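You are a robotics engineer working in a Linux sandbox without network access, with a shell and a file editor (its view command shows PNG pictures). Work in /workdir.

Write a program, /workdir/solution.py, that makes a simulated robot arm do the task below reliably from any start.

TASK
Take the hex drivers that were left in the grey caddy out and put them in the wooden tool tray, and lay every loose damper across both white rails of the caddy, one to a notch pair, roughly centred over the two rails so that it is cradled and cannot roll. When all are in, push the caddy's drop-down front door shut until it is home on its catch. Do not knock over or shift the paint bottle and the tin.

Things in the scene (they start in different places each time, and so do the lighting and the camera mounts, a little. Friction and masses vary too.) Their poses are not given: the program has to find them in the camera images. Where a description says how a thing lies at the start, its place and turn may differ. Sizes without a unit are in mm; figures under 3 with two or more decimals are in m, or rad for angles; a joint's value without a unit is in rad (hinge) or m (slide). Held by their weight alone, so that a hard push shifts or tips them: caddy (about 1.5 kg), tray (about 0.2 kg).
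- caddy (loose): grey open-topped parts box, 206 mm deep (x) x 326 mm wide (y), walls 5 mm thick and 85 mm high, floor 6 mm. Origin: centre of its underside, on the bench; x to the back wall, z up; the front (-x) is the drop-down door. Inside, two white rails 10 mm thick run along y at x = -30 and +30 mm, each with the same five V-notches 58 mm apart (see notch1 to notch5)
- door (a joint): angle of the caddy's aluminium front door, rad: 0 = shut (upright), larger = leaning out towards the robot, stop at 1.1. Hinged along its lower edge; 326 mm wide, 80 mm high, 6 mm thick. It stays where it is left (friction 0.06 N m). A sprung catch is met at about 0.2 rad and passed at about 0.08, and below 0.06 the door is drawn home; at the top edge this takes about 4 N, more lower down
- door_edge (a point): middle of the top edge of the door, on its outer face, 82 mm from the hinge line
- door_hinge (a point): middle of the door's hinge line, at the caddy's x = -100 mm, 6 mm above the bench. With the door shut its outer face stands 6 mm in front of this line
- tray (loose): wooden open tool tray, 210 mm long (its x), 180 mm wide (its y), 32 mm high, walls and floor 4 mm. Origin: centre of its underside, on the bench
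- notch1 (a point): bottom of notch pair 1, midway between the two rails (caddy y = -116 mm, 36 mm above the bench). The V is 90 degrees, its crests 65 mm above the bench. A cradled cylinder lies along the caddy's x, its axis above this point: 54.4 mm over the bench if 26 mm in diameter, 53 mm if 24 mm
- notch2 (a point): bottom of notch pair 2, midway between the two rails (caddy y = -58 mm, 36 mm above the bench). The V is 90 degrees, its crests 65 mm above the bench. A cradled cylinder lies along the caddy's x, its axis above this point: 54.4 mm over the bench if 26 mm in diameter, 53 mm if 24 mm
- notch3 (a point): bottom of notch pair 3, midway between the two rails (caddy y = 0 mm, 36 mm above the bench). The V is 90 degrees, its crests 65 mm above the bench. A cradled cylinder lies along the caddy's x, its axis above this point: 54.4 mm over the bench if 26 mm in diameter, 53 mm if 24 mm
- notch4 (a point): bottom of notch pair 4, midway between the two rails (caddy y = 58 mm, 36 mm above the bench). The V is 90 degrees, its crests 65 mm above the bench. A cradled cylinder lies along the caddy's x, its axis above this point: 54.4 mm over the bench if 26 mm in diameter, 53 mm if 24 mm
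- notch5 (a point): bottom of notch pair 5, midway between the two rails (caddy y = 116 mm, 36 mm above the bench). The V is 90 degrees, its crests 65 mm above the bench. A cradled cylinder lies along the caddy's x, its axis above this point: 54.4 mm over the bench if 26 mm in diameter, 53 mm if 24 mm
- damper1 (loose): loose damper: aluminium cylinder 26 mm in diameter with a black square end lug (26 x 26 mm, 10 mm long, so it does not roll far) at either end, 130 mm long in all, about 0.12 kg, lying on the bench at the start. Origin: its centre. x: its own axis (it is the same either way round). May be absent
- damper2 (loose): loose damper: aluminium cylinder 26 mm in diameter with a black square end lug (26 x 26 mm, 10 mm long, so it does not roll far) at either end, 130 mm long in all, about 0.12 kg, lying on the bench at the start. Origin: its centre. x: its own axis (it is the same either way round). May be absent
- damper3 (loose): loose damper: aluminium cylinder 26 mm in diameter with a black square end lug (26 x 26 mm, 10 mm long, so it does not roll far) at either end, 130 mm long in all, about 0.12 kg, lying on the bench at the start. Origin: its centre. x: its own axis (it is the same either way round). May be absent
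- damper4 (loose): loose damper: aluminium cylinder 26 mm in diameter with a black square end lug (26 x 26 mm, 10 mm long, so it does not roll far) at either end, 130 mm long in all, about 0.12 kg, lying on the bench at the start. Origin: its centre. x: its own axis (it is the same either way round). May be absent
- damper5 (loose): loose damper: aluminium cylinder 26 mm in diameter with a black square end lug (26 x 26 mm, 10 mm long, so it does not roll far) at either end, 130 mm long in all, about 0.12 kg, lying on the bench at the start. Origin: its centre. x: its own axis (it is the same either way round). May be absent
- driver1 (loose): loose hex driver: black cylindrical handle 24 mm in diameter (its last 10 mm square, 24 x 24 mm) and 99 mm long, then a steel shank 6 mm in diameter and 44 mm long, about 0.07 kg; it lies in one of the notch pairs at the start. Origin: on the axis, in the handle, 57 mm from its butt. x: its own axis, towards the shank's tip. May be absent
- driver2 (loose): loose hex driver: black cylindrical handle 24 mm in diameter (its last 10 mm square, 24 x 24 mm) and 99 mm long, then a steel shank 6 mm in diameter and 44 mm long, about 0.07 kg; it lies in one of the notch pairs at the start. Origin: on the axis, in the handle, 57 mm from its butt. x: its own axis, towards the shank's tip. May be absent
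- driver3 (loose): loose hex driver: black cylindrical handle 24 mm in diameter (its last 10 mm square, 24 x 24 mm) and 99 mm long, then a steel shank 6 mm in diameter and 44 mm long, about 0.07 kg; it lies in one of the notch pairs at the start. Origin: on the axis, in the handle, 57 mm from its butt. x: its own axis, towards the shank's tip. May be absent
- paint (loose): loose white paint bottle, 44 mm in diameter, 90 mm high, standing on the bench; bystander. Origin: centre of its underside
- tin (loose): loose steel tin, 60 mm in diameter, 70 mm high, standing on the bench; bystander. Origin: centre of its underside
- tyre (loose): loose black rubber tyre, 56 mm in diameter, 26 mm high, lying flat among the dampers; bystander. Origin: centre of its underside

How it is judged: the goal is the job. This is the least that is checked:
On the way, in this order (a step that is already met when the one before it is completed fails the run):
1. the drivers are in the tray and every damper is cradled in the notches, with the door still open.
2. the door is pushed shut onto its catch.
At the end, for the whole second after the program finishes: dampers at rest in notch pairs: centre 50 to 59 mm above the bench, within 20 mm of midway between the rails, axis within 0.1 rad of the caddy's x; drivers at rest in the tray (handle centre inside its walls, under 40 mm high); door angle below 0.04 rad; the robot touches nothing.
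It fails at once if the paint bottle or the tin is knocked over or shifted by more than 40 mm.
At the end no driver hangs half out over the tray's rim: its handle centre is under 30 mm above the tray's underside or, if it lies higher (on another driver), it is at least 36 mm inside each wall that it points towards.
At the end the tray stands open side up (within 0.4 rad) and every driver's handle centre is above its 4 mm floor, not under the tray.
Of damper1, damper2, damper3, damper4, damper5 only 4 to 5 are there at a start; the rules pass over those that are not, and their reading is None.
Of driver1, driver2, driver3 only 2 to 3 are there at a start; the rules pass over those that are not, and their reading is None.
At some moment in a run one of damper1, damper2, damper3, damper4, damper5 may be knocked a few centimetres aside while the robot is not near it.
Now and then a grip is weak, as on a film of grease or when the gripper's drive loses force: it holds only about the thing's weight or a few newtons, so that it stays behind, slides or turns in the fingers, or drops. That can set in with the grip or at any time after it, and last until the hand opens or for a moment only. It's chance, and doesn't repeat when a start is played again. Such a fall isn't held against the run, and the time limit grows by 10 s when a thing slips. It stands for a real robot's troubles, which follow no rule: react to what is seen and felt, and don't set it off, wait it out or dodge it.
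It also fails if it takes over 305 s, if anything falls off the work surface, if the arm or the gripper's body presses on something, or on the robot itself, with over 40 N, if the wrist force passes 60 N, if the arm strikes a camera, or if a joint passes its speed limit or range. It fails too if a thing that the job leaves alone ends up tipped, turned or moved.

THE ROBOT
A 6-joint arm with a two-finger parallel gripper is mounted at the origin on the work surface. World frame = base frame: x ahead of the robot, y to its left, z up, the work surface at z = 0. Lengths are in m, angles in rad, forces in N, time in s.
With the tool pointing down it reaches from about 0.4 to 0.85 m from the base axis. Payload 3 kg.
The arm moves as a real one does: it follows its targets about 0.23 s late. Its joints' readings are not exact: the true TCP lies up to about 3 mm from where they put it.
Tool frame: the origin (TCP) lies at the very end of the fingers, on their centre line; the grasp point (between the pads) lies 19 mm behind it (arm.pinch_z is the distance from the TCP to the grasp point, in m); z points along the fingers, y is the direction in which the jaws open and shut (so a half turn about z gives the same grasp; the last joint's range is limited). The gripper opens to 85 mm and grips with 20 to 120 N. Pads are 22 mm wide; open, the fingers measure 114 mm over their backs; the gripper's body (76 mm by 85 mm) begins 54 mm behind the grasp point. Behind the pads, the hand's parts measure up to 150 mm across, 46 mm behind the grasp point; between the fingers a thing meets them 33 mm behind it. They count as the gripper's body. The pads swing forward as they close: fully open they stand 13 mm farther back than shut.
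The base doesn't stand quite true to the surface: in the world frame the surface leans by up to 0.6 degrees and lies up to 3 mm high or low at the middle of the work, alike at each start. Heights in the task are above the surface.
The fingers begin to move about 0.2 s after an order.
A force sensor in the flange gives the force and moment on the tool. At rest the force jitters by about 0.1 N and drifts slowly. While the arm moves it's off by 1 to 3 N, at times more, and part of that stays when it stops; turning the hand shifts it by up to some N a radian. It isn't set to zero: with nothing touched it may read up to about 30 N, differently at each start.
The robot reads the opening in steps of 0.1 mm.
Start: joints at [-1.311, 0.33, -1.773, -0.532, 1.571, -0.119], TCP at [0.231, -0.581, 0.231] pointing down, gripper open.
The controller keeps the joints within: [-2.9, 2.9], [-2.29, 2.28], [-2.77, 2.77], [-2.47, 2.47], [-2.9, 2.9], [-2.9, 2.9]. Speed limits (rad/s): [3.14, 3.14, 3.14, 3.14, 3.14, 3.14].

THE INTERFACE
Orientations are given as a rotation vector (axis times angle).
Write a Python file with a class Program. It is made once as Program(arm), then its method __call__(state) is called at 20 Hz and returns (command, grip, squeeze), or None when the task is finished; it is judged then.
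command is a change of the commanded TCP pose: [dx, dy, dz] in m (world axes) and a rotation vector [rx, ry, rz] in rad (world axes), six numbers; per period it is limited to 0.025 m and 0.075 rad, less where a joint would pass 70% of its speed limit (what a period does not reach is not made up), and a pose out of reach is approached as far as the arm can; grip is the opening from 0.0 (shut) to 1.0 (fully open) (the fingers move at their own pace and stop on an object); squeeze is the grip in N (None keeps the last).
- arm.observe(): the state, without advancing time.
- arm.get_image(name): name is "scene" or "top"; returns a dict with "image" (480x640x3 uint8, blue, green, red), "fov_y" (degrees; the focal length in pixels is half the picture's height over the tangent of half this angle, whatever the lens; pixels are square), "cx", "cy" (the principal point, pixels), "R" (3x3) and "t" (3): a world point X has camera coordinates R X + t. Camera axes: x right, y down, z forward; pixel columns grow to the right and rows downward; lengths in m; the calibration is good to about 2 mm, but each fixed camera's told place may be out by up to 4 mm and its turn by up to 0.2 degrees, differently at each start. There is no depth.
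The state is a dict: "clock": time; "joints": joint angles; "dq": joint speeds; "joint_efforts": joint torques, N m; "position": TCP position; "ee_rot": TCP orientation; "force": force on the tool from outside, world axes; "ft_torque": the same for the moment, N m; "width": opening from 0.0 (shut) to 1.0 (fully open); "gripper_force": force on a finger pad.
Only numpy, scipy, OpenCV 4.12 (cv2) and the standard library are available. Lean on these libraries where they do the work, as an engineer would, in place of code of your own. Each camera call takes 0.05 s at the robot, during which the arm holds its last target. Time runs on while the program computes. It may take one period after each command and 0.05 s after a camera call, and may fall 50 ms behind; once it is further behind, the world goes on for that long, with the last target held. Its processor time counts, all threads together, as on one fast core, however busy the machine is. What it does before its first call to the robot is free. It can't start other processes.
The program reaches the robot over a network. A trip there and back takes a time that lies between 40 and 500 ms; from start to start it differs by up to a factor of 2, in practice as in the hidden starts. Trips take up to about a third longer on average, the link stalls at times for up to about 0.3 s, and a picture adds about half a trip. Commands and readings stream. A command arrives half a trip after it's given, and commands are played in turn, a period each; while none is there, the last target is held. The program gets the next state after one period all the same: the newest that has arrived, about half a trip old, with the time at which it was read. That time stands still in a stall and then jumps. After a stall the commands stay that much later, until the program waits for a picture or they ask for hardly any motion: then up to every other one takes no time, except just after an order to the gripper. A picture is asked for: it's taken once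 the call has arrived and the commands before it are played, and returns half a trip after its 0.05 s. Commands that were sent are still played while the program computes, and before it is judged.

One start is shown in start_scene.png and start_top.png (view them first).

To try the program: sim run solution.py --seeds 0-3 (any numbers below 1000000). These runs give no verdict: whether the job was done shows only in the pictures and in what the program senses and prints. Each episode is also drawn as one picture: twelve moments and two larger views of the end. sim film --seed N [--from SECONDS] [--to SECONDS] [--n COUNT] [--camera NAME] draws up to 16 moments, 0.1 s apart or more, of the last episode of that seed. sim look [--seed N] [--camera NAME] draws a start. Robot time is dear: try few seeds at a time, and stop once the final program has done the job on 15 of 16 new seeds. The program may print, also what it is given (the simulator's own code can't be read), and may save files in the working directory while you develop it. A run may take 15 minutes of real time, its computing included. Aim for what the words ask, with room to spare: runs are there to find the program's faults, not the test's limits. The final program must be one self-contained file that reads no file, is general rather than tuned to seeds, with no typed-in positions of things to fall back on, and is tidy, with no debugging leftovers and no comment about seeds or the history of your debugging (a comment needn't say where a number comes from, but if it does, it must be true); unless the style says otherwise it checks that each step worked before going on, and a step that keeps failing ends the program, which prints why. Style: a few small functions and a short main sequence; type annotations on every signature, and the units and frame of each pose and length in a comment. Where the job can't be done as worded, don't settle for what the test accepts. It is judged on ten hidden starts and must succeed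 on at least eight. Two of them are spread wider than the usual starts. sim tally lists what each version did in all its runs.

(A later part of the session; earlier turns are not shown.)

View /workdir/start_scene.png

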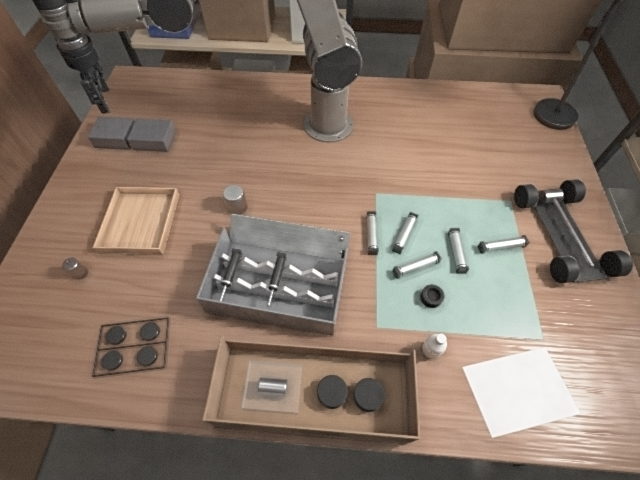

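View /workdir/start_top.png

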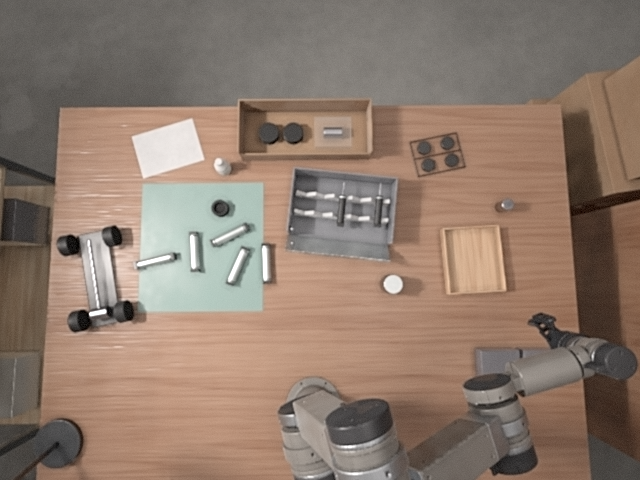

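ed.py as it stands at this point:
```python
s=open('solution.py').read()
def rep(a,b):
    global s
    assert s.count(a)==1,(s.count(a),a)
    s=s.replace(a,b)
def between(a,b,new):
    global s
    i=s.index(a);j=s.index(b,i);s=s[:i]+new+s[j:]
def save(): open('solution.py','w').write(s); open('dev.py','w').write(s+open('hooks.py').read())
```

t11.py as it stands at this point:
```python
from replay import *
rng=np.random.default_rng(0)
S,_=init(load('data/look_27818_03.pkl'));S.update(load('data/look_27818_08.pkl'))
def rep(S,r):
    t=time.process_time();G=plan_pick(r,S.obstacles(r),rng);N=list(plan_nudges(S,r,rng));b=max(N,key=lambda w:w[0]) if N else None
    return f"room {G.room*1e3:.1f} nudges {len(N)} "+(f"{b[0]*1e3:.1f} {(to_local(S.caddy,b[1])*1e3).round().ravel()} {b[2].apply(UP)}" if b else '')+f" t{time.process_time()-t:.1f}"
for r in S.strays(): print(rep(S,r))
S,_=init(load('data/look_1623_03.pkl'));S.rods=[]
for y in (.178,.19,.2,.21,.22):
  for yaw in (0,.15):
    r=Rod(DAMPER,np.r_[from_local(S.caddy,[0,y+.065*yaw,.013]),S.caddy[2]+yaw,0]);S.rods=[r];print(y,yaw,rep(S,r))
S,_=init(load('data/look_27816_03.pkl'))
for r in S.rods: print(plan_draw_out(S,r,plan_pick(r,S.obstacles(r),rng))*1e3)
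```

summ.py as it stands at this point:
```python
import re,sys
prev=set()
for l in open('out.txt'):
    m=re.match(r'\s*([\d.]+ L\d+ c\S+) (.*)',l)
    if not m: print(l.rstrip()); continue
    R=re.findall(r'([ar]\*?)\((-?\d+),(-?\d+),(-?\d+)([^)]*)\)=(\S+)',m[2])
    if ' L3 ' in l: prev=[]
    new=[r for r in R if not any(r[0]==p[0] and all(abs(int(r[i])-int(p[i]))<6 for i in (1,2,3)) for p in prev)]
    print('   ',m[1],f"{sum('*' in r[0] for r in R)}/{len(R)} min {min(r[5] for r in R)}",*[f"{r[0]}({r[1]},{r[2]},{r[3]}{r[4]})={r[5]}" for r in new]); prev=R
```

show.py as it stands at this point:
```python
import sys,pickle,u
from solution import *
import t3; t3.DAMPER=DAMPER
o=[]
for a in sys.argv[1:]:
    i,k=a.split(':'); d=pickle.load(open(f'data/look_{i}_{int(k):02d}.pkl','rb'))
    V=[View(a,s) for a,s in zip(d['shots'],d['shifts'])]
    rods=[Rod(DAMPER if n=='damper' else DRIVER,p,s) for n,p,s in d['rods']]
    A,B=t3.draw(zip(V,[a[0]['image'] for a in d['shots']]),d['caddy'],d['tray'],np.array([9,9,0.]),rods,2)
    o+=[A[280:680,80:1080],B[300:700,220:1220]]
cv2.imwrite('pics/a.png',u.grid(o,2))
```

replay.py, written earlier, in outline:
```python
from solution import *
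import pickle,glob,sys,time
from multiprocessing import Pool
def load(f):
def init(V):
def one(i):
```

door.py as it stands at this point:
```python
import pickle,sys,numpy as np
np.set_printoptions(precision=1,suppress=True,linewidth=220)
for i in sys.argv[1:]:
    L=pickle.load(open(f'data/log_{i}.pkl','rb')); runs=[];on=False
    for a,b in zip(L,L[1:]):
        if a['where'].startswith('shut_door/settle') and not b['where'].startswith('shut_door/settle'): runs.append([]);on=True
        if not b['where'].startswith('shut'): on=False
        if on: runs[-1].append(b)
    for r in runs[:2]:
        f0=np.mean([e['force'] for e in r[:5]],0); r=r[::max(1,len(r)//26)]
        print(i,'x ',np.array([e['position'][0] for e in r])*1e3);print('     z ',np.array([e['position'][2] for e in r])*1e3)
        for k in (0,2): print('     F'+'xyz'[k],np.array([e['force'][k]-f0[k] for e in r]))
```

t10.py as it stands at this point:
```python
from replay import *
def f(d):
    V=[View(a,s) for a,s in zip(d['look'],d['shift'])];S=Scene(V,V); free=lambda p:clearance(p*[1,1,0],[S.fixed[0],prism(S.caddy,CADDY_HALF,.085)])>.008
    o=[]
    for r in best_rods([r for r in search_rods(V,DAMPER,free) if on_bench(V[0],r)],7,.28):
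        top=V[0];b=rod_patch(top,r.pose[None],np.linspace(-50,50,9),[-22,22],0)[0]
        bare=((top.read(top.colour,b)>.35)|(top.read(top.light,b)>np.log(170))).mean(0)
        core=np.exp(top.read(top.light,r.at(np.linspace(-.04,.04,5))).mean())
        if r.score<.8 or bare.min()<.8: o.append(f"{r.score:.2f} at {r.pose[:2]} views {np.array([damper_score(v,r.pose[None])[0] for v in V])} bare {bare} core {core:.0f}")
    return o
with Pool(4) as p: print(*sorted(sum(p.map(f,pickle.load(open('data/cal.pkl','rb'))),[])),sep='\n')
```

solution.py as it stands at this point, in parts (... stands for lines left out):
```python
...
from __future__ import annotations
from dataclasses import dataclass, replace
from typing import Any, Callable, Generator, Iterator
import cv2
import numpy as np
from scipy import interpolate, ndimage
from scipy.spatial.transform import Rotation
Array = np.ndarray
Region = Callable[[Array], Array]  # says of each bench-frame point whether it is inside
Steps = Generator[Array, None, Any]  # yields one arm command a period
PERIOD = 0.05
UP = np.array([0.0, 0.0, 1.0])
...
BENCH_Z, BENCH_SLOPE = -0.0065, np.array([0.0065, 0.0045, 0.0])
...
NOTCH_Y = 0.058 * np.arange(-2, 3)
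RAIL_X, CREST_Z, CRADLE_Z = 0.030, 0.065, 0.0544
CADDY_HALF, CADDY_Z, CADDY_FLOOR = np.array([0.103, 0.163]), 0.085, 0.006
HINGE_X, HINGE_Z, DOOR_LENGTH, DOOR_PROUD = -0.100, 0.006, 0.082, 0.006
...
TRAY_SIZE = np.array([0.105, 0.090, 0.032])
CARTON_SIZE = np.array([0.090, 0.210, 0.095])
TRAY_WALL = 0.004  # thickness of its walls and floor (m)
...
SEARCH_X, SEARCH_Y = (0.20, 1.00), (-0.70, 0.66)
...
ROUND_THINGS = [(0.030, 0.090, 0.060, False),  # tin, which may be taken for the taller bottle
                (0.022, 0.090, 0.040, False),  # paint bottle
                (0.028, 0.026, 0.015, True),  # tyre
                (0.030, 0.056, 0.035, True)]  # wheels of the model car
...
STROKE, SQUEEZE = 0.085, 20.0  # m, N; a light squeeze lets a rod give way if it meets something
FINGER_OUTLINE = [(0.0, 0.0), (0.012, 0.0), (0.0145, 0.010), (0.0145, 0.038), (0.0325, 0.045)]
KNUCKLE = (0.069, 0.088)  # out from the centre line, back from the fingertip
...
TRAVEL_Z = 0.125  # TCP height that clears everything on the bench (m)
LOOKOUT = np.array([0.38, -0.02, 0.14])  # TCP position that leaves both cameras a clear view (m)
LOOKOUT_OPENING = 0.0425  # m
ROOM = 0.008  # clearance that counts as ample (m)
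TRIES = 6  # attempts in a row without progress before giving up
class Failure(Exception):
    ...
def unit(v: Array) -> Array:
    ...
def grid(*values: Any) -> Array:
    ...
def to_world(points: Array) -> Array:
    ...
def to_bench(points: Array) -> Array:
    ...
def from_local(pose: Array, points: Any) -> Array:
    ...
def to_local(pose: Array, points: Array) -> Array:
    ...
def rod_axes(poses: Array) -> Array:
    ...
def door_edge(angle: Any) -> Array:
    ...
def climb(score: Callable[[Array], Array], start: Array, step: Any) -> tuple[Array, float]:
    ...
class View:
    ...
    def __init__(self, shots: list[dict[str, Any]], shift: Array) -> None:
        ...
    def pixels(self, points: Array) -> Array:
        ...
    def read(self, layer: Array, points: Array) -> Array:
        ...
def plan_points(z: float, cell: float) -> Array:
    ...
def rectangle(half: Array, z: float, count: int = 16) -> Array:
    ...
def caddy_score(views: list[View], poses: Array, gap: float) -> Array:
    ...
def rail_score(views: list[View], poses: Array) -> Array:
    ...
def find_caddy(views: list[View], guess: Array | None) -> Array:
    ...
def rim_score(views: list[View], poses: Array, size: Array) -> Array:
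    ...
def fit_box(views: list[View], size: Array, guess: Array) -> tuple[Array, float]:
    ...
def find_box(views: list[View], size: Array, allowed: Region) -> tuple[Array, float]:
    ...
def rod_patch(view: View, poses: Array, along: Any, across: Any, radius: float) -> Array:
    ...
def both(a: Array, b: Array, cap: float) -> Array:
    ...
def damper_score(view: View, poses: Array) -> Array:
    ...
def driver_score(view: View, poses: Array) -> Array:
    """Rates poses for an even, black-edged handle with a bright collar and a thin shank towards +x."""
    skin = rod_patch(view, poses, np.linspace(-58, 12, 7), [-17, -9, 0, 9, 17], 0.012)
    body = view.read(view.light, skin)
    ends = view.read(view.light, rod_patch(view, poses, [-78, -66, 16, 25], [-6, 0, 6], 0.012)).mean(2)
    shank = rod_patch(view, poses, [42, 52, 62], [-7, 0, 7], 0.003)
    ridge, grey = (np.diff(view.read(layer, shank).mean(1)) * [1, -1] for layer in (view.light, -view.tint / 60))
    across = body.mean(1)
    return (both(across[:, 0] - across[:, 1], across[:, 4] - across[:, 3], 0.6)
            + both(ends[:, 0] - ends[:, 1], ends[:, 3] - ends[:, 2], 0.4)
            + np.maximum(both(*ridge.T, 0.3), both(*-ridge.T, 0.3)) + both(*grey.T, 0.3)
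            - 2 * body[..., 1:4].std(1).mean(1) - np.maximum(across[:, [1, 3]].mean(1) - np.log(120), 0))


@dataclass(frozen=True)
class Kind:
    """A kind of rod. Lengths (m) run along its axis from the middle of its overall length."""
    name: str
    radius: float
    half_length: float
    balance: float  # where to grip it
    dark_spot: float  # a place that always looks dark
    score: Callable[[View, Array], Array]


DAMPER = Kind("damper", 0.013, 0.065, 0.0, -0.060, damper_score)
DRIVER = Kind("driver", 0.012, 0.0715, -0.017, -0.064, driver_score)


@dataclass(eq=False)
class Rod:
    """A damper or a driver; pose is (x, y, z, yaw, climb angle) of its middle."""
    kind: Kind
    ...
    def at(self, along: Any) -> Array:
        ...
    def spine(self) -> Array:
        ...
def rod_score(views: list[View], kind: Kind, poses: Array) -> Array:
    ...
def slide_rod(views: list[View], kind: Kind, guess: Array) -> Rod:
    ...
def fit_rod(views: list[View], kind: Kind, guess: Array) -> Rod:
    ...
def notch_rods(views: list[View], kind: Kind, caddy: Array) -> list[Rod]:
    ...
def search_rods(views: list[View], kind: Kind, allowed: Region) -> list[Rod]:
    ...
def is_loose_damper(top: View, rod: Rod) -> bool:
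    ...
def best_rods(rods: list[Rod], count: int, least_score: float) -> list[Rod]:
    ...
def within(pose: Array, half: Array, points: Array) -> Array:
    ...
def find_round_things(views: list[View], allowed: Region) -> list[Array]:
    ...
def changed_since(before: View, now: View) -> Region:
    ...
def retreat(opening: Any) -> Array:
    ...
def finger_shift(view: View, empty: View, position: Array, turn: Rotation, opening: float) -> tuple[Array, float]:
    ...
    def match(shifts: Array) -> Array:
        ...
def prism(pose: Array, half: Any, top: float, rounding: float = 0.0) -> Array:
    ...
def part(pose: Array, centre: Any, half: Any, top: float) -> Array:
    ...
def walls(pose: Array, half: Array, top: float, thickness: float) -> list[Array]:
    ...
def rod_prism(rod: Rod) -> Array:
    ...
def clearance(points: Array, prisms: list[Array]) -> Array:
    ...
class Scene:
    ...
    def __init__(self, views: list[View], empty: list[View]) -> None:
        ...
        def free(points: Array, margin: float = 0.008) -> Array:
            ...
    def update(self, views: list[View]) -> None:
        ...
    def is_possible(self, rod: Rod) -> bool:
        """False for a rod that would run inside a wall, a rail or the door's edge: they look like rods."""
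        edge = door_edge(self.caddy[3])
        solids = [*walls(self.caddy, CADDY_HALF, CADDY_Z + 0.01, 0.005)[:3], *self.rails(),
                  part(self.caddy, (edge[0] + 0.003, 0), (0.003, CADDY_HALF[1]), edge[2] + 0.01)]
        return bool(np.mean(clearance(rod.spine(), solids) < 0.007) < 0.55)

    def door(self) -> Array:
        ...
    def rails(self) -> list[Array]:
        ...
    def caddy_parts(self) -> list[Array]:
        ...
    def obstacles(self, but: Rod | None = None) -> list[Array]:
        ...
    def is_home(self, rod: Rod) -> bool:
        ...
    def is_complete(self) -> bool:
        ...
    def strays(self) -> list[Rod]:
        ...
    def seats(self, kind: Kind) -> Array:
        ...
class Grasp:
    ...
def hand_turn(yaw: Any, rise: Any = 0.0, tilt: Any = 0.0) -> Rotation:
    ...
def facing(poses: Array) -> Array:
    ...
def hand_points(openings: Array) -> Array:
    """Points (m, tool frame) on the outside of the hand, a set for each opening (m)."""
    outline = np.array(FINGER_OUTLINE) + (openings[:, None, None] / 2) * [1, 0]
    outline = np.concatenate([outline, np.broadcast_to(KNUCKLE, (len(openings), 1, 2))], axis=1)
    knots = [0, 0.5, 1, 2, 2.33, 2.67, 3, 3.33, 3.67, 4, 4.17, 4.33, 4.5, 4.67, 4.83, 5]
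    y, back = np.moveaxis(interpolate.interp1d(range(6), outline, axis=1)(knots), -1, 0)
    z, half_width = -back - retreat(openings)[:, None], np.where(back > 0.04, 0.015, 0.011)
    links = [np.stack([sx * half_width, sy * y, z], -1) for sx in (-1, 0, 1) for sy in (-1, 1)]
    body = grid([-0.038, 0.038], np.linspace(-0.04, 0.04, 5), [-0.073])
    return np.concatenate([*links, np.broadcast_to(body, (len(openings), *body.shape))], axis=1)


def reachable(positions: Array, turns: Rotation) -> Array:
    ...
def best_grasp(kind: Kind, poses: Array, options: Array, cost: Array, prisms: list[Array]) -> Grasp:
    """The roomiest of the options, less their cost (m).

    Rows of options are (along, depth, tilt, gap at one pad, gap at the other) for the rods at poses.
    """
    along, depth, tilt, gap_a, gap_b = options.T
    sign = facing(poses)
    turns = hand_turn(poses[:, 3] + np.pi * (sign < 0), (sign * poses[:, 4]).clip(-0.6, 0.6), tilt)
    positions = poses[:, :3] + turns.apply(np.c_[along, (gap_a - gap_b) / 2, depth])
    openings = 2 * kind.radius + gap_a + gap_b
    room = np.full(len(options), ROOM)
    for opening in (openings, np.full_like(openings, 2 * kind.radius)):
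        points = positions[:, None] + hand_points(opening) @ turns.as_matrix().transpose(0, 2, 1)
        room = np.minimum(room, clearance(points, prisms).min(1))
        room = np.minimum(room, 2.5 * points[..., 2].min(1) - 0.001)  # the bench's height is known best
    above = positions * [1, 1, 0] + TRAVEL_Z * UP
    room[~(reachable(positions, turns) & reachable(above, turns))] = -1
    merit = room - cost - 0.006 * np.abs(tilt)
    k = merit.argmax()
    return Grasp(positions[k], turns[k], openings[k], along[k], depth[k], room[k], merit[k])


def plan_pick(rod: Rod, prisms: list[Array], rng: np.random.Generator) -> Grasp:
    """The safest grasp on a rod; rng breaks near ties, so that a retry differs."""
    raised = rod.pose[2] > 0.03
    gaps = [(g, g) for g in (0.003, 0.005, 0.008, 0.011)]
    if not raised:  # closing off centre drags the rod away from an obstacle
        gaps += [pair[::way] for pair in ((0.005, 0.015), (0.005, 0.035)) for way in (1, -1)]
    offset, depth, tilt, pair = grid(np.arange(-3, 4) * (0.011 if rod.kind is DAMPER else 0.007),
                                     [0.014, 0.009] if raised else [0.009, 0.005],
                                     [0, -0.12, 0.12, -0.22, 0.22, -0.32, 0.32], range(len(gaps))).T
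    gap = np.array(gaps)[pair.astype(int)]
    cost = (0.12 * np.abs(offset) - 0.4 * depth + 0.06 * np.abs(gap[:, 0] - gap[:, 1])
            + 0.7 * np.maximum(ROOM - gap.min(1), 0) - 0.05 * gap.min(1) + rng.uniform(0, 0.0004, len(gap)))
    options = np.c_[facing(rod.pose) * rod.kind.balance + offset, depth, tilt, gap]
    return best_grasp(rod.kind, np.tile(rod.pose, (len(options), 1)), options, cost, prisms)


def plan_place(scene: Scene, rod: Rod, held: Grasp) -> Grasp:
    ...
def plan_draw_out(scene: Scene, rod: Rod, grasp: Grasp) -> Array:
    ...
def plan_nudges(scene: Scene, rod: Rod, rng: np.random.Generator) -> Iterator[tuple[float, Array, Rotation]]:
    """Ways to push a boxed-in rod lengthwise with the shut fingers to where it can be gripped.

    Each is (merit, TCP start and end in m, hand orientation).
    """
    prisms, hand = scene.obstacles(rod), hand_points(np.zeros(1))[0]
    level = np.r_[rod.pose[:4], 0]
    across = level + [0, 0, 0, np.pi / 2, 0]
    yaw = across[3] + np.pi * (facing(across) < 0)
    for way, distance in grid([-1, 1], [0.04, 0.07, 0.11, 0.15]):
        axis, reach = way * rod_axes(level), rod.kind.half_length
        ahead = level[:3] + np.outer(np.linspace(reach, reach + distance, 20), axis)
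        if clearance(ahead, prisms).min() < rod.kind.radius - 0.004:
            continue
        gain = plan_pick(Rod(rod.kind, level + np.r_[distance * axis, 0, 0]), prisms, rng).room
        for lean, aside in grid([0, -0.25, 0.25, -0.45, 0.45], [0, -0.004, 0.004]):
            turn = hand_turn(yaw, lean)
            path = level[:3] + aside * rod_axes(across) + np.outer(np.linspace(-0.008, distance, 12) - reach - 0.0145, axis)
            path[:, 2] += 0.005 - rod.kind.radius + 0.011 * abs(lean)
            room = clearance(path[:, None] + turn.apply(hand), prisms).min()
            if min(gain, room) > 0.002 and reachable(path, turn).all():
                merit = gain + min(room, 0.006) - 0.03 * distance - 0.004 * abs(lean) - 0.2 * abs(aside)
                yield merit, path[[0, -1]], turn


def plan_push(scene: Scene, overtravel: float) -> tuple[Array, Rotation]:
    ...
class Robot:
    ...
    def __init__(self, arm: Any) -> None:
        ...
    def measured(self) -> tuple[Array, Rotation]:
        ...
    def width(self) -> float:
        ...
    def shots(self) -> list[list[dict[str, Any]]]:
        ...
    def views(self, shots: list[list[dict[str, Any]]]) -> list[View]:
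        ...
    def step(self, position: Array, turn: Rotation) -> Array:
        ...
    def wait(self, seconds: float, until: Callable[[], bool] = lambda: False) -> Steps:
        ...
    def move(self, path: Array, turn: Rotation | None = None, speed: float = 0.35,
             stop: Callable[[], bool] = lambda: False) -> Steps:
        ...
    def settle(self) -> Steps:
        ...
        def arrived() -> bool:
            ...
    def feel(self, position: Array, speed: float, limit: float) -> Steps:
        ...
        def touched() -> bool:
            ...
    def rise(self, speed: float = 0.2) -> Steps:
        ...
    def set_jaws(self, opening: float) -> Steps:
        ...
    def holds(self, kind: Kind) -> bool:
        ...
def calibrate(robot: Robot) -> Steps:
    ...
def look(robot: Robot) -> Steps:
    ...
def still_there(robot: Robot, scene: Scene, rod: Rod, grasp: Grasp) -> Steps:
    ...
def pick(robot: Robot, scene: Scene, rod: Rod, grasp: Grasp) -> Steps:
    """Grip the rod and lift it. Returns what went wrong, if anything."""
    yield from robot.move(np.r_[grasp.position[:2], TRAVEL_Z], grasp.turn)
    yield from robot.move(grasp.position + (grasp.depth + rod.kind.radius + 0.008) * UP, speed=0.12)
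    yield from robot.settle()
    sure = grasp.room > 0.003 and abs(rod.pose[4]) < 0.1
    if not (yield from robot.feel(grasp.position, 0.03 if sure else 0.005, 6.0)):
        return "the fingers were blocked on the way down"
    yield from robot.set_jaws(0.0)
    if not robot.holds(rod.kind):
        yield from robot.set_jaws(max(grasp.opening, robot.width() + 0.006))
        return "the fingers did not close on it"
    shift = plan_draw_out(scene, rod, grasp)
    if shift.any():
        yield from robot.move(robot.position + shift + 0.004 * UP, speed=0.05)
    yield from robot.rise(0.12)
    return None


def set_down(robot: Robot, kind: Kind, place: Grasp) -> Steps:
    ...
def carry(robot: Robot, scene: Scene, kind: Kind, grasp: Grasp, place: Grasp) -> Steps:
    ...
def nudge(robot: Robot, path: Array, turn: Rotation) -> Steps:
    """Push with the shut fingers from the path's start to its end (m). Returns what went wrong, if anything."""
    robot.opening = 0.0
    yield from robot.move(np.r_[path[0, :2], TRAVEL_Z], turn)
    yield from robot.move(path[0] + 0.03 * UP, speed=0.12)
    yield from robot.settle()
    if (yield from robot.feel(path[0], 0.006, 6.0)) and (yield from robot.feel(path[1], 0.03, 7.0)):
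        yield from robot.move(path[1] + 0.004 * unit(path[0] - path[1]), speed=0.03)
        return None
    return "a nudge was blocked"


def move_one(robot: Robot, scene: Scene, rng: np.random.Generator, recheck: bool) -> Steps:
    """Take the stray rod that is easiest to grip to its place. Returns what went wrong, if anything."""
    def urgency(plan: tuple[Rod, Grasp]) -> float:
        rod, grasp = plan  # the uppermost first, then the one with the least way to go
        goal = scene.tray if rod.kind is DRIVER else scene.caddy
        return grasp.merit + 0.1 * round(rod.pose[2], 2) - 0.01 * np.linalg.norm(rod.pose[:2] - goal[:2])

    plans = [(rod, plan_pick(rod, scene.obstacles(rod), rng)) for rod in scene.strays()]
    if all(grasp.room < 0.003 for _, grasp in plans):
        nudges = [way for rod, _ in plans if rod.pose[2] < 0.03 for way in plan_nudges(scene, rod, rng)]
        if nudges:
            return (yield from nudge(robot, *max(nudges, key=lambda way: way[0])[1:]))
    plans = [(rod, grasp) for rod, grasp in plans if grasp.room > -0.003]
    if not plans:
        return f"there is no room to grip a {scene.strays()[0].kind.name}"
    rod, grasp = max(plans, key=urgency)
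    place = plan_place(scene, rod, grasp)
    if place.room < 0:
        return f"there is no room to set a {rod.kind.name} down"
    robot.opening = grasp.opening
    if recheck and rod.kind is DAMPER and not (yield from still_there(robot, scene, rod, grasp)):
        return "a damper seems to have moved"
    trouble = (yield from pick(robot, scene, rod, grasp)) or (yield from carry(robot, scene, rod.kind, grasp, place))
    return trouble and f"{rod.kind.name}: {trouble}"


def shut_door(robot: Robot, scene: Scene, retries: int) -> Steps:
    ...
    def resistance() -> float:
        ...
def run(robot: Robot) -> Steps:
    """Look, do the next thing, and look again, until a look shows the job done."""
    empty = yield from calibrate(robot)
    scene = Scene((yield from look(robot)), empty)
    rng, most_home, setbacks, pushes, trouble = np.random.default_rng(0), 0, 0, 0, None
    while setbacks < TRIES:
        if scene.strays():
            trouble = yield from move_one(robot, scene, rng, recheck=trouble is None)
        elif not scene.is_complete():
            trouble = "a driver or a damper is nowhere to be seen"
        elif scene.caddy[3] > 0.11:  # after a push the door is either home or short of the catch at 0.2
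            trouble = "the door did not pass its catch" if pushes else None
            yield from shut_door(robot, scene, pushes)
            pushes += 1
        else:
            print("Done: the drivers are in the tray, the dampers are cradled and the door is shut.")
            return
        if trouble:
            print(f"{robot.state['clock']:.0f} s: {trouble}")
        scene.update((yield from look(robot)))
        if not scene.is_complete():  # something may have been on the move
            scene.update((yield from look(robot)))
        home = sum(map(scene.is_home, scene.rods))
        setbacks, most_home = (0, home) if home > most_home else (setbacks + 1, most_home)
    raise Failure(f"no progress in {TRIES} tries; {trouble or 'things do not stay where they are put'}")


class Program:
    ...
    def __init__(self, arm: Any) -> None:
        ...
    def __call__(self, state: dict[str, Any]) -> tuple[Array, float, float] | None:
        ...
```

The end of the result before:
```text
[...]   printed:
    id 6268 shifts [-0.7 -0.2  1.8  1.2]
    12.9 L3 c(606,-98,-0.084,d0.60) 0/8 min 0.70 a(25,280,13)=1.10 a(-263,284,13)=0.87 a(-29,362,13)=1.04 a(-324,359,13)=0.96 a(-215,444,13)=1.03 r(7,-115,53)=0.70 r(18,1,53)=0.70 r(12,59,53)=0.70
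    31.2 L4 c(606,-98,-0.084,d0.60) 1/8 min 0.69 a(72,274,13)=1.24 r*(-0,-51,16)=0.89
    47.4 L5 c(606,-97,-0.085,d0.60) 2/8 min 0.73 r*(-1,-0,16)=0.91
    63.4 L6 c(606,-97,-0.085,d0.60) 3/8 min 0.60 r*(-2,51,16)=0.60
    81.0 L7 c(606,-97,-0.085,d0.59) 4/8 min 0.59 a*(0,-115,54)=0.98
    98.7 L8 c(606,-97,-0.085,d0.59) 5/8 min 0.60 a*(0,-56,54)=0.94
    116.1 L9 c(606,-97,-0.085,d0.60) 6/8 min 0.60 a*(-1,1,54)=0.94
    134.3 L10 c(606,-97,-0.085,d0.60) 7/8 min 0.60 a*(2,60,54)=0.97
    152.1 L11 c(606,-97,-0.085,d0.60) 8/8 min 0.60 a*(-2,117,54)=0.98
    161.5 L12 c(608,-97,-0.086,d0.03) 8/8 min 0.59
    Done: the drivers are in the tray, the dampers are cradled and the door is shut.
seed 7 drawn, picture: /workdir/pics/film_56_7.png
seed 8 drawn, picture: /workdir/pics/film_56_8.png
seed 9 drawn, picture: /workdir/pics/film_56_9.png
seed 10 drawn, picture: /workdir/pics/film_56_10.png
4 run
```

```bash
cd /workdir; python3 - <<'E'
from ed import *
rep("if grasp.room > -0.003]","if grasp.room > 0.001]")
rep("    merit = room - cost - 0.006 * np.abs(tilt)\n","    merit = room - cost - 0.006 * np.abs(tilt) - (room <= 0.001)\n")
rep("[0.014, 0.009] if raised else [0.009, 0.005],","[0.014, 0.009, 0.005] if raised else [0.009, 0.005],")
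rep("[0.04, 0.07, 0.11, 0.15]","[0.04, 0.07, 0.11, 0.15, 0.19]")
rep("0.03 if sure else 0.005, 6.0)","0.03 if sure else FEELING_SPEED, 5.0)")
rep("robot.feel(path[0], 0.006, 6.0)","robot.feel(path[0], FEELING_SPEED, 5.0)")
rep("path[0] + 0.03 * UP, speed=0.12","path[0] + 0.026 * UP, speed=0.12")
rep("TRIES = 6","FEELING_SPEED = 0.0035  # slow enough to stop on a hard contact within the force limit (m/s)\nTRIES = 6")
rep("    if place.room < 0:","    if place.room <= 0.001:")
save()
E
OMP_NUM_THREADS=1 python3 t11.py | head -12
cat > inject.py <<'E'

# ---- forced drops (development only): open the jaws at a given caddy-frame y while carrying
_carry=carry; _n={'driver':0,'damper':0}
def carry(robot,scene,kind,grasp,place):
    _n[kind.name]+=1; rng=np.random.default_rng(int(abs(scene.caddy[0])*1e5)+_n[kind.name])
    plan={('driver',1):(-.23,-.14),('damper',1):(.14,.20),('damper',3):(.02,.19)}.get((kind.name,_n[kind.name]))
    y0=rng.uniform(*plan) if plan else None
    g=_carry(robot,scene,kind,grasp,place)
    try:
        while True:
            c=next(g)
            if y0 is not None and to_local(scene.caddy,robot.position)[1]<y0:
                print('   DROP',kind.name,round(y0,3)); y0=None; robot.opening=.036
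            yield c
    except StopIteration as e: return e.value
E
cat dev.py inject.py > devdrop.py; sim run devdrop.py --seeds 11-14 > out.txt; python3 summ.py
```

```text
room -11.4 nudges 70 12.0 [ 35. 381.   5.  -0. 348.   5.] [-0. -0. -1.] t0.4
room -11.4 nudges 72 12.0 [-101.  304.    5.  -66.  337.    5.] [-0. -0. -1.] t0.3
0.178 0 room 5.6 nudges 0  t0.2
0.178 0.15 room -2.4 nudges 0  t0.1
0.19 0 room -2.0 nudges 0  t0.2
0.19 0.15 room -2.4 nudges 0  t0.2
0.2 0 room -1.2 nudges 0  t0.3
0.2 0.15 room 5.0 nudges 0  t0.3
0.21 0 room 2.0 nudges 0  t0.2
0.21 0.15 room 6.1 nudges 0  t0.2
0.22 0 room 6.1 nudges 0  t0.2
0.22 0.15 room 8.0 nudges 0  t0.2
seed 11: ran (186.86 s, 26.32 s of it while the program computed)
  peaks (forces smoothed over 0.04 s; joint_speed as a share of its limit): {'wrist_N': 6.08, 'joint_speed': 0.54}
  printed:
    id 17469 shifts [-0.8  1.3 -0.1 -0.4]
    12.7 L3 c(598,-73,-0.111,d0.83) 0/7 min 0.65 a(-178,201,13)=0.98 a(-144,291,13)=0.95 a(-184,418,13)=0.93 a(-314,408,13)=1.24 a(-82,451,13)=0.96 r(8,2,53)=0.69 r(15,60,53)=0.65
       DROP driver -0.204
    23 s: driver: it slipped out of the fingers
    25.4 L4 c(598,-73,-0.114,d0.83) 0/7 min 0.36 a(-131,435,13)=0.92 r(21,-184,20 p0.11)=0.36
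    42.9 L5 c(598,-72,-0.114,d0.83) 1/7 min 0.41 r*(1,-51,16)=1.03 r(20,-188,12)=0.41
    64.7 L6 c(598,-72,-0.114,d0.83) 1/7 min 0.53 r(127,-179,12)=0.53
            tight [room 5.4 al 4 d 5 op 46 tilt 0.12] [room 8.0 al 4 d 5 op 31 tilt 0.00]
    81.6 L7 c(598,-72,-0.112,d0.83) 2/7 min 0.92 r*(0,-4,16)=0.99
       DROP damper 0.157
    92 s: damper: it slipped out of the fingers
    94.3 L8 c(599,-72,-0.111,d0.83) 3/7 min 0.92 a*(3,118,54)=1.12
    103 s: damper: it slipped out of the fingers
    105.6 L9 c(599,-72,-0.111,d0.83) 3/7 min 0.92
       DROP damper 0.109
    117 s: damper: it slipped out of the fingers
    119.0 L10 c(599,-72,-0.112,d0.83) 4/7 min 0.92 a*(4,61,54)=1.17
            tight [room 8.0 al -33 d 9 op 48 tilt 0.00] [room 4.6 al -33 d 9 op 33 tilt 0.00]
    134.6 L11 c(599,-72,-0.112,d0.83) 5/7 min 0.92 a*(1,-115,54)=1.06
            tight [room 7.7 al -22 d 9 op 36 tilt 0.00] [room 4.6 al -22 d 9 op 33 tilt 0.00]
    153.4 L12 c(599,-72,-0.111,d0.83) 6/7 min 0.94 a*(2,-57,54)=1.03
    172.5 L13 c(599,-72,-0.111,d0.83) 7/7 min 0.98 a*(2,1,54)=1.06
    182.3 L14 c(601,-72,-0.114,d0.03) 7/7 min 0.98
    Done: the drivers are in the tray, the dampers are cradled and the door is shut.
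seed 12: ran (193.02 s, 28.43 s of it while the program computed)
  peaks (forces smoothed over 0.04 s; joint_speed as a share of its limit): {'wrist_N': 6.44, 'joint_speed': 0.57}
  printed:
    id 17473 shifts [-1.  -0.4  0.5  1.9]
    12.5 L3 c(580,-111,-0.076,d0.82) 0/7 min 0.65 a(82,303,13)=1.03 a(-208,363,13)=0.99 a(-4,485,13)=1.07 a(-99,479,13)=1.29 a(-171,536,13)=0.89 r(4,-116,53)=0.65 r(19,58,53)=0.80
       DROP driver -0.225
    24 s: driver: it slipped out of the fingers
    25.9 L4 c(580,-111,-0.077,d0.82) 0/7 min 0.64 a(-114,555,13)=0.81 r(9,-243,12)=0.86
    43.0 L5 c(580,-111,-0.079,d0.81) 1/7 min 0.82 r*(-2,-47,16)=0.87
            tight [room 6.7 al -3 d 9 op 46 tilt 0.00] [room 4.7 al -3 d 9 op 31 tilt 0.00]
    59.6 L6 c(580,-111,-0.079,d0.82) 2/7 min 0.75 r*(-0,-1,16)=0.83
       DROP damper 0.2
    70 s: damper: it slipped out of the fingers
    72.2 L7 c(580,-111,-0.080,d0.82) 2/7 min 0.75 a(-4,190,13)=1.11
    89.6 L8 c(580,-111,-0.079,d0.81) 3/7 min 0.75 a*(-0,-115,54)=0.95
       DROP damper 0.106
    102 s: damper: it slipped out of the fingers
    103.7 L9 c(580,-111,-0.077,d0.81) 4/7 min 0.75 a*(6,117,54)=1.07
    121.7 L10 c(580,-111,-0.077,d0.82) 5/7 min 0.75 a*(-0,-58,54)=0.91
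    140.7 L11 c(580,-111,-0.077,d0.82) 6/7 min 0.74 a*(1,1,54)=0.92
    163.6 L12 c(580,-111,-0.077,d0.82) 6/7 min 0.75 a(-153,196,13)=1.02
            tight [room 7.9 al -33 d 9 op 42 tilt 0.00] [room 4.6 al -33 d 9 op 33 tilt 0.00]
    178.9 L13 c(580,-111,-0.079,d0.82) 7/7 min 0.76 a*(-0,58,54)=0.95
    188.7 L14 c(581,-111,-0.076,d0.05) 7/7 min 0.75
    Done: the drivers are in the tray, the dampers are cradled and the door is shut.
seed 13: ran (271.44 s, 44.0 s of it while the program computed)
  peaks (forces smoothed over 0.04 s; joint_speed as a share of its limit): {'wrist_N': 18.5, 'joint_speed': 0.5}
  printed:
    id 17471 shifts [-1.1 -0.7  0.8 -0.2]
    12.7 L3 c(637,-46,-0.061,d0.83) 0/8 min 0.68 a(-157,212,13)=0.87 a(7,257,13)=1.13 a(-185,324,13)=1.19 a(-120,440,13)=0.89 a(-262,436,13)=0.95 r(16,-115,53)=0.81 r(15,1,53)=0.68 r(6,59,53)=0.80
       DROP driver -0.155
    23 s: driver: it slipped out of the fingers
    25.4 L4 c(637,-46,-0.061,d0.83) 0/8 min 0.80 r(18,-219,12)=0.86
    42.5 L5 c(637,-46,-0.061,d0.83) 1/8 min 0.79 r*(-0,-50,16)=1.06
    59.9 L6 c(637,-45,-0.061,d0.83) 2/8 min 0.85 a(-149,263,13)=0.96 r*(-1,-2,16)=1.04
            tight [room 7.5 al -17 d 5 op 44 tilt 0.12] [room 7.9 al -17 d 5 op 31 tilt 0.12]
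    68 s: driver: it slipped out of the fingers
    70.6 L7 c(637,-45,-0.061,d0.83) 2/8 min 0.90
            tight [room 6.2 al -17 d 5 op 40 tilt 0.12] [room 7.9 al -17 d 5 op 31 tilt 0.12]
    86.9 L8 c(637,-45,-0.061,d0.83) 3/8 min 0.88 r*(-2,47,16)=0.88
       DROP damper 0.19
    100 s: damper: it slipped out of the fingers
    101.8 L9 c(637,-46,-0.061,d0.83) 3/8 min 0.88 a(-1,182,13)=0.88
    119.0 L10 c(637,-46,-0.060,d0.82) 4/8 min 0.88 a*(1,-116,54)=1.00
       DROP damper 0.039
    132 s: damper: it slipped out of the fingers
    133.7 L11 c(637,-46,-0.060,d0.83) 4/8 min 0.79 a(18,1,54)=0.79
    142 s: damper: it slipped out of the fingers
    143.9 L12 c(637,-46,-0.061,d0.83) 4/8 min 0.88
    158.6 L13 c(637,-46,-0.061,d0.83) 5/8 min 0.88 a*(5,-57,54)=0.96
    177.3 L14 c(637,-46,-0.060,d0.83) 6/8 min 0.89 a*(2,1,54)=0.92
            tight [room 8.0 al -33 d 9 op 48 tilt 0.00] [room 4.6 al -33 d 9 op 33 tilt 0.00]
    194.5 L15 c(637,-46,-0.060,d0.83) 7/8 min 0.87 a*(1,59,54)=0.87
    214.3 L16 c(637,-46,-0.060,d0.83) 7/8 min 0.87 a(37,180,13)=0.91
            tight [room 5.8 al 22 d 5 op 66 tilt 0.32] [room 8.0 al 22 d 5 op 33 tilt 0.00]
    223 s: damper: the fingers were blocked on the way down
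    225.5 L17 c(637,-45,-0.057,d0.83) 7/8 min 0.87
            tight [room 5.6 al 33 d 5 op 66 tilt 0.12] [room 8.0 al 33 d 5 op 33 tilt 0.00]
    233 s: damper: the fingers were blocked on the way down
    236.0 L18 c(637,-45,-0.057,d0.83) 7/8 min 0.87
            tight [room 5.6 al 33 d 5 op 66 tilt 0.12] [room 8.0 al 33 d 5 op 33 tilt 0.00]
    244 s: damper: the fingers were blocked on the way down
    246.4 L19 c(637,-45,-0.056,d0.83) 7/8 min 0.87
            tight [room 5.6 al 33 d 5 op 66 tilt 0.12] [room 8.0 al 33 d 5 op 33 tilt 0.00]
    254 s: damper: the fingers were blocked on the way down
    256.9 L20 c(637,-45,-0.057,d0.83) 7/8 min 0.87
            tight [room 5.6 al -33 d 5 op 66 tilt 0.12] [room 8.0 al -33 d 5 op 33 tilt 0.00]
    264 s: damper: the fingers were blocked on the way down
    267.0 L21 c(637,-45,-0.059,d0.83) 7/8 min 0.87
    Gave up: no progress in 6 tries; damper: the fingers were blocked on the way down.
seed 14: ran (115.96 s, 25.27 s of it while the program computed)
  peaks (forces smoothed over 0.04 s; joint_speed as a share of its limit): {'wrist_N': 9.68, 'joint_speed': 0.5}
  printed:
    id 17472 shifts [-1.4  0.8  1.5  0.3]
    12.3 L3 c(629,-154,0.089,d0.64) 0/7 min 0.65 a(-123,261,13)=1.00 a(-131,402,13)=0.83 a(-266,494,13)=0.88 a(-32,522,13)=1.06 a(-160,541,13)=0.79 r(17,-115,53)=0.68 r(15,58,53)=0.65
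       DROP driver -0.192
    23 s: driver: it slipped out of the fingers
    25.8 L4 c(629,-153,0.088,d0.64) 0/6 min 0.70
    27.7 L5 c(629,-153,0.088,d0.63) 0/6 min 0.69
    44.1 L6 c(629,-152,0.089,d0.64) 1/6 min 0.79 r*(-0,-48,16)=0.99
    46.9 L7 c(629,-152,0.089,d0.64) 1/6 min 0.79
    50 s: a damper seems to have moved
    52.3 L8 c(629,-152,0.089,d0.64) 1/6 min 0.79 a(-154,293,13)=0.95
    55.3 L9 c(629,-152,0.089,d0.64) 1/6 min 0.79
       DROP damper 0.155
    65 s: damper: it slipped out of the fingers
    67.4 L10 c(629,-152,0.089,d0.64) 2/7 min 0.36 a*(2,116,54)=0.98 r(-11,139,91)=0.36
            tight [room 5.9 al -17 d 5 op 46 tilt 0.32] [room 7.5 al -17 d 5 op 31 tilt 0.12]
    74 s: driver: the fingers did not close on it
    76.3 L11 c(629,-152,0.089,d0.64) 2/7 min 0.39 r(-70,121,53)=0.39
            tight [room 1.1 al -10 d 14 op 40 tilt 0.22] [room 6.3 al -10 d 14 op 31 tilt 0.00]
    83 s: driver: the fingers were blocked on the way down
    84.8 L12 c(629,-152,0.089,d0.64) 2/7 min 0.39
            tight [room 1.3 al -3 d 14 op 40 tilt 0.22] [room 6.3 al -3 d 14 op 31 tilt 0.00]
    101 s: driver: the fingers did not close on it
    102.7 L13 c(629,-152,0.093,d0.64) 2/7 min 0.36 r(-56,145,32)=0.36
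    103 s: there is no room to grip a driver
    105.8 L14 c(629,-152,0.093,d0.64) 2/7 min 0.38 r(15,145,53)=0.38
    106 s: there is no room to grip a driver
    108.9 L15 c(629,-152,0.091,d0.64) 2/7 min 0.37
    109 s: there is no room to grip a driver
    112.2 L16 c(629,-152,0.093,d0.64) 2/7 min 0.41 r(-69,122,53)=0.41
    Gave up: no progress in 6 tries; there is no room to grip a driver.
seed 11 drawn, picture: /workdir/pics/film_60_11.png
seed 12 drawn, picture: /workdir/pics/film_60_12.png
seed 13 drawn, picture: /workdir/pics/film_60_13.png
seed 14 drawn, picture: /workdir/pics/film_60_14.png
4 run
```

```bash
cd /workdir; python3 - <<'E'
from ed import *
rep('''    body = grid([-0.038, 0.038], np.linspace(-0.04, 0.04, 5), [-0.073])
    return np.concatenate([*links, np''','''    swept = grid([-0.011, 0.011], np.linspace(-0.5, 0.5, 12), [0.0]) * [0, 1, 0]
    body = grid([-0.038, 0.038], np.linspace(-0.04, 0.04, 5), [-0.073])
    return np.concatenate([*links, np''')
between("    swept = grid(","    body = grid(",'''    swept = [np.linspace(links[k][:, 0], links[k + 1][:, 0], 14, axis=1) for k in (0, 4)]  # by the closing tips
''')
rep("np.concatenate([*links, np","np.concatenate([*links, *swept, np")
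rep('''        """False for a rod that would run inside a wall, a rail or the door's edge: they look like rods."""
''','''        """False for the caddy's look-alikes: its walls, rails and door edge, and faint shadows in it."""
        if rod.score < 0.46 and within(self.caddy, CADDY_HALF, rod.pose[:3]):
            return False
''')
save()
E
OMP_NUM_THREADS=1 python3 t11.py | head -12; python3 show.py 17472:5 17469:5 17471:11; cat > slip.py <<'E'
import pickle,sys,numpy as np
for a in sys.argv[1:]:
    i,t=a.split(':');L=[e for e in pickle.load(open(f'data/log_{i}.pkl','rb')) if float(t)-9<e['clock']<float(t)+.5]
    k=[n for n,e in enumerate(L) if e['gripper_force']>.5 and e['width']>.1]
    print(a,' '.join(f"{e['width']*85:.0f}/{e['gripper_force']:.0f}/z{e['position'][2]*1e3:.0f}" for e in L[k[0]:k[-1]+4:2]))
E
python3 slip.py 17469:103 17471:68 17471:142
```

View /workdir/pics/a.png

```text
room -11.4 nudges 70 12.0 [ 35. 381.   5.  -0. 348.   5.] [-0. -0. -1.] t0.5
room -11.4 nudges 72 12.0 [-101.  304.    5.  -66.  337.    5.] [-0. -0. -1.] t0.4
0.178 0 room -1.5 nudges 0  t0.3
0.178 0.15 room -2.4 nudges 0  t0.1
0.19 0 room -2.0 nudges 0  t0.3
0.19 0.15 room -2.4 nudges 0  t0.3
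0.2 0 room -1.2 nudges 0  t0.3
0.2 0.15 room 5.0 nudges 0  t0.3
0.21 0 room 2.0 nudges 0  t0.3
0.21 0.15 room 6.1 nudges 0  t0.3
0.22 0 room 6.1 nudges 0  t0.3
0.22 0.15 room 8.0 nudges 0  t0.3
17469:103 29/2/z1 25/22/z2 25/22/z2 26/7/z2 26/5/z2 26/5/z2 26/4/z6 24/1/z15 9/0/z25 0/0/z36
17471:68 23/22/z3 23/22/z3 23/22/z3 24/2/z3 24/2/z3 24/2/z3 24/2/z7 14/0/z19 1/0/z29
17471:142 25/23/z38 25/23/z38 25/23/z38 25/8/z38 26/8/z38 26/8/z38 26/7/z41 26/6/z49 22/0/z60 6/0/z71
```

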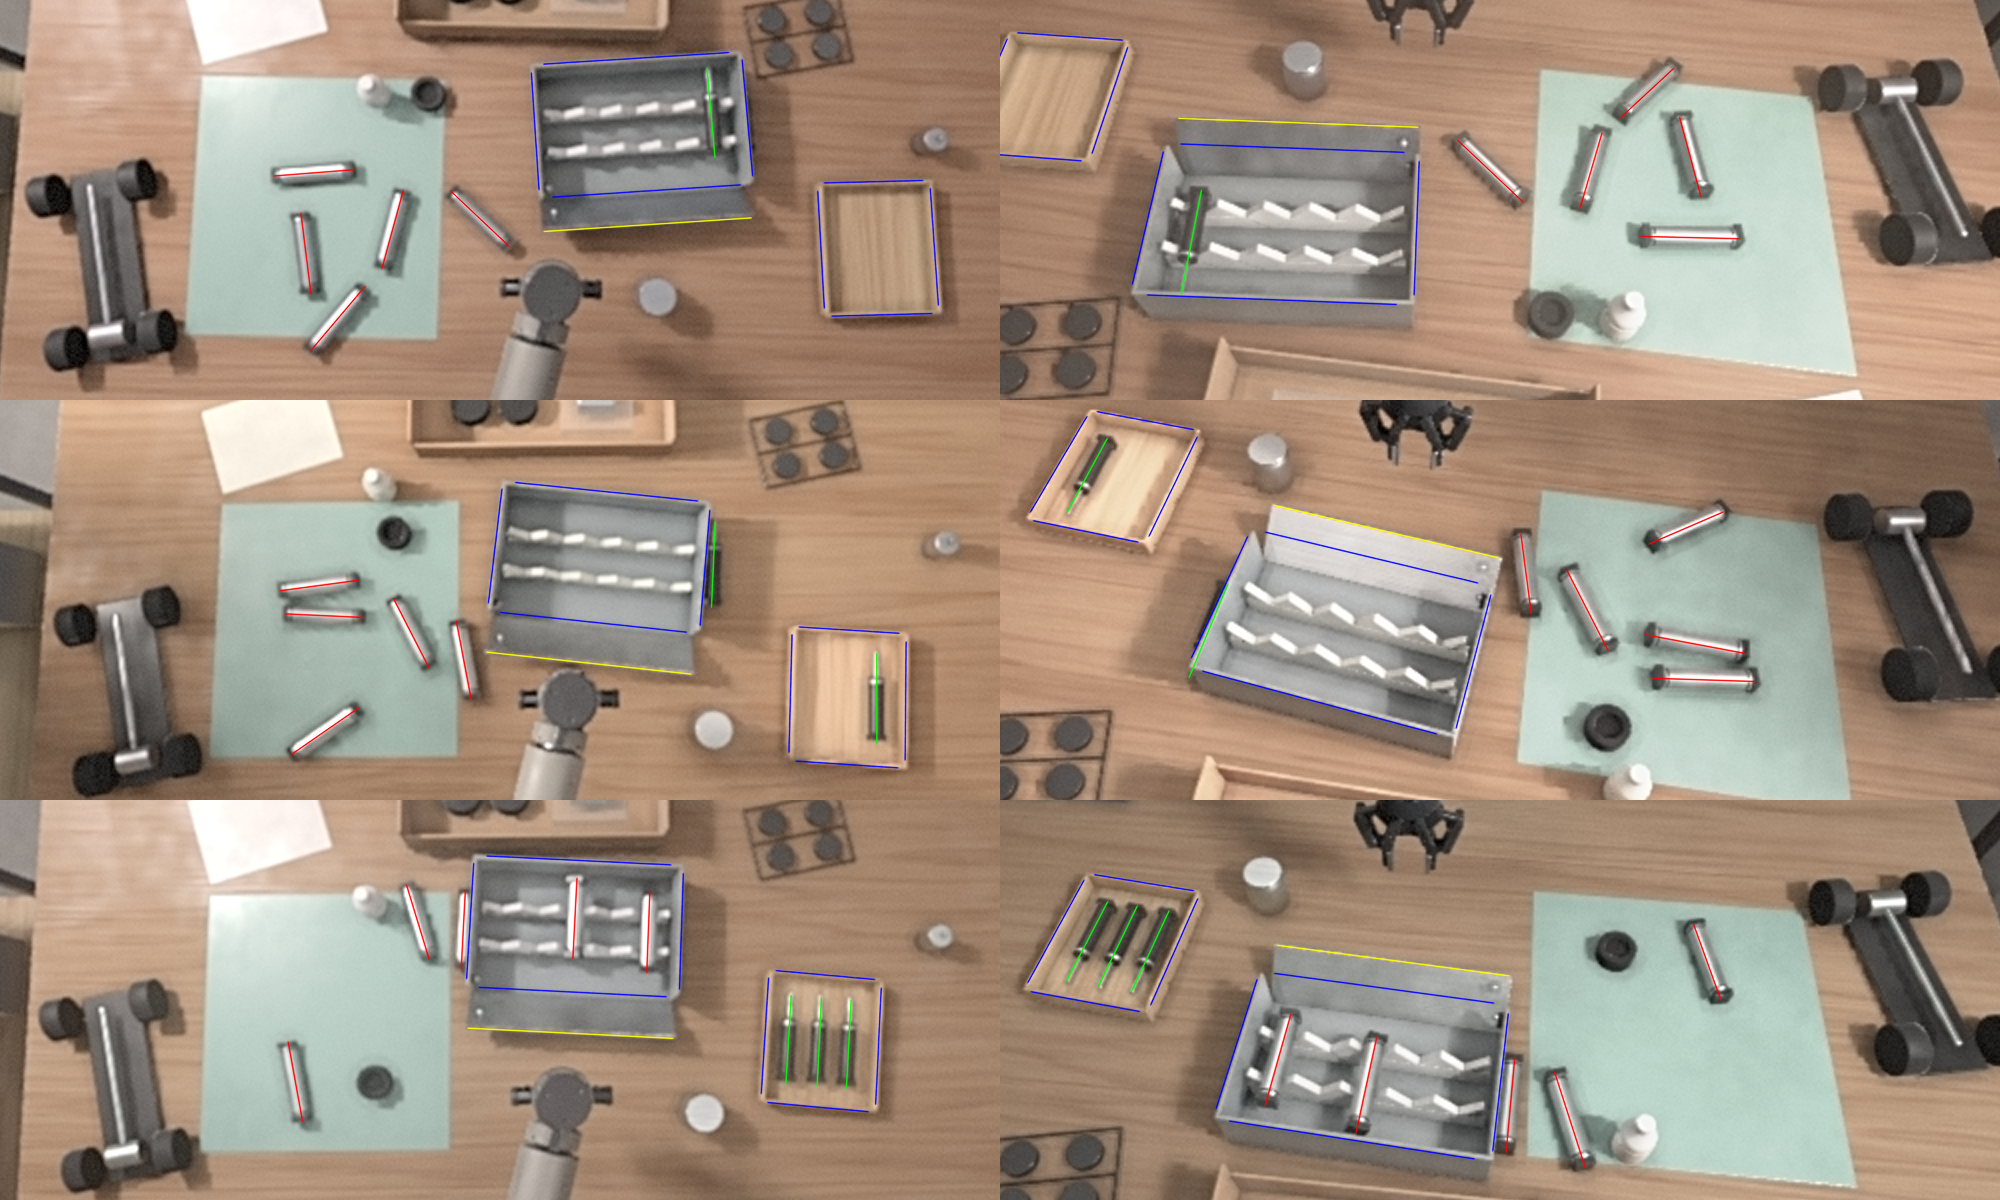

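```bash
cd /workdir; python3 - <<'E'
from ed import *
rep('''        elif not scene.is_complete():
            trouble = "a driver or a damper is nowhere to be seen"
''','''        elif not scene.is_complete():
            trouble = yield from sweep_blind_strip(robot, scene, rng)
''')
rep("def move_one",'''def sweep_blind_strip(robot: Robot, scene: Scene, rng: np.random.Generator) -> Steps:
    """Push a lost rod out of the strip behind the caddy's side wall that neither camera sees."""
    side = -np.sign(to_local(scene.caddy, scene.views[0].eye)[1])
    middle = from_local(scene.caddy, [0, side * (CADDY_HALF[1] + 0.018), DRIVER.radius])
    strip = Rod(replace(DRIVER, half_length=CADDY_HALF[0]), np.r_[middle, scene.caddy[2], 0])
    nudges = list(plan_nudges(scene, strip, rng))
    if nudges:
        yield from nudge(robot, *max(nudges, key=lambda way: way[0])[1:])
    return "a driver or a damper was nowhere to be seen"


def move_one''')
rep("(0.011 if rod.kind is DAMPER else 0.007)","rod.kind.leeway / 3")
rep("    balance: float  # where to grip it\n","    balance: float  # where to grip it\n    leeway: float  # how far from there it may be gripped\n")
rep("0.013, 0.065, 0.0, -0.060","0.013, 0.065, 0.0, 0.033, -0.060")
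rep("0.012, 0.0715, -0.017, -0.064","0.012, 0.0715, -0.017, 0.021, -0.064")
save()
E
cat > t12.py <<'E'
from replay import *
def f(d):
    rng=np.random.default_rng(0)
    V=[View(a,s) for a,s in zip(d['look'],d['shift'])];V0=[View(a,s) for a,s in zip(d['start'],d['shift'])];S=Scene(V,V0);o=''
    for y,yaw,kind in ((.178,0,DAMPER),(.195,0,DAMPER),(.186,.12,DAMPER),(.186,-.12,DAMPER),(-.181,0,replace(DRIVER,half_length=.103)),(-.19,0,DRIVER)):
        r=Rod(kind,np.r_[from_local(S.caddy,[0,y,.013]),S.caddy[2]+yaw,0]);S.rods=[r]
        N=list(plan_nudges(S,r,rng));b=max(N,key=lambda w:w[0]) if N else None
        o+=f"| {plan_pick(r,S.obstacles(r),rng).room*1e3:4.1f} "+(f"{(to_local(S.caddy,b[1])[:,0]*1e3).round()}" if b else 'none').ljust(14)
    return o
with Pool(4) as p: print(*p.map(f,pickle.load(open('data/cal.pkl','rb'))),sep='\n')
E
OMP_NUM_THREADS=1 python3 t12.py
```

```text
| -1.5 none          | -1.4 none          | -2.4 none          | -2.4 none          | -2.1 none          | -0.0 none          
| -1.5 none          | -1.5 none          | -2.4 none          | -2.4 none          | -2.1 [-125.   33.] |  0.0 [-94.  64.]   
| -1.5 [  88. -111.] | -1.4 [  88. -110.] | -2.4 none          | -3.1 [ 87. -70.]   | -2.1 [-126.   33.] |  0.0 [-94.  64.]   
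| -1.5 none          | -1.5 none          | -2.4 none          | -2.4 none          | -2.1 [-125.   32.] | -0.0 [ 94. -64.]   
| -1.5 none          | -1.4 none          | -2.4 none          | -2.4 none          | -2.1 [-125.   33.] |  0.0 [-94.  64.]   
| -1.5 none          | -1.4 none          | -2.4 none          | -2.4 none          | -2.1 none          | -2.0 none          
| -1.5 none          | -1.4 none          | -2.4 none          | -2.4 none          | -2.1 none          | -2.0 none          
| -1.5 none          | -1.5 none          | -2.4 none          | -2.4 none          | -2.1 [-126.   32.] | -2.0 none          
| -1.5 [  88. -110.] | -1.4 none          | -2.4 none          | -3.3 none          | -2.1 [125. -33.]   |  0.0 [ 94. -64.]   
| -1.5 [ 88. -70.]   | -1.5 [ 88. -70.]   | -2.4 none          | -2.4 [ 87. -70.]   | -2.1 none          | -0.0 [ 94. -64.]   
| -1.5 none          | -1.5 none          | -2.4 none          | -2.4 none          | -2.1 none          | -2.0 none          
| -1.5 none          | -1.5 none          | -2.4 none          | -2.4 none          | -2.1 [-125.   33.] |  0.0 [-94.  64.]   
| -1.5 [  88. -110.] | -1.5 [  87. -111.] | -2.4 none          | -2.4 [ 87. -70.]   | -2.1 [-126.   32.] | -0.0 [ 94. -64.]   
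| -1.5 none          | -1.4 none          | -2.4 none          | -2.4 none          | -2.1 [126. -33.]   |  0.0 [ 94. -64.]   
| -1.5 [ 87. -71.]   | -1.5 [ 87. -71.]   | -2.4 none          | -2.4 [ 87. -70.]   | -2.1 none          | -0.0 none          
| -1.5 none          | -1.4 none          | -2.4 none          | -2.4 none          | -2.1 none          | -3.0 none
```

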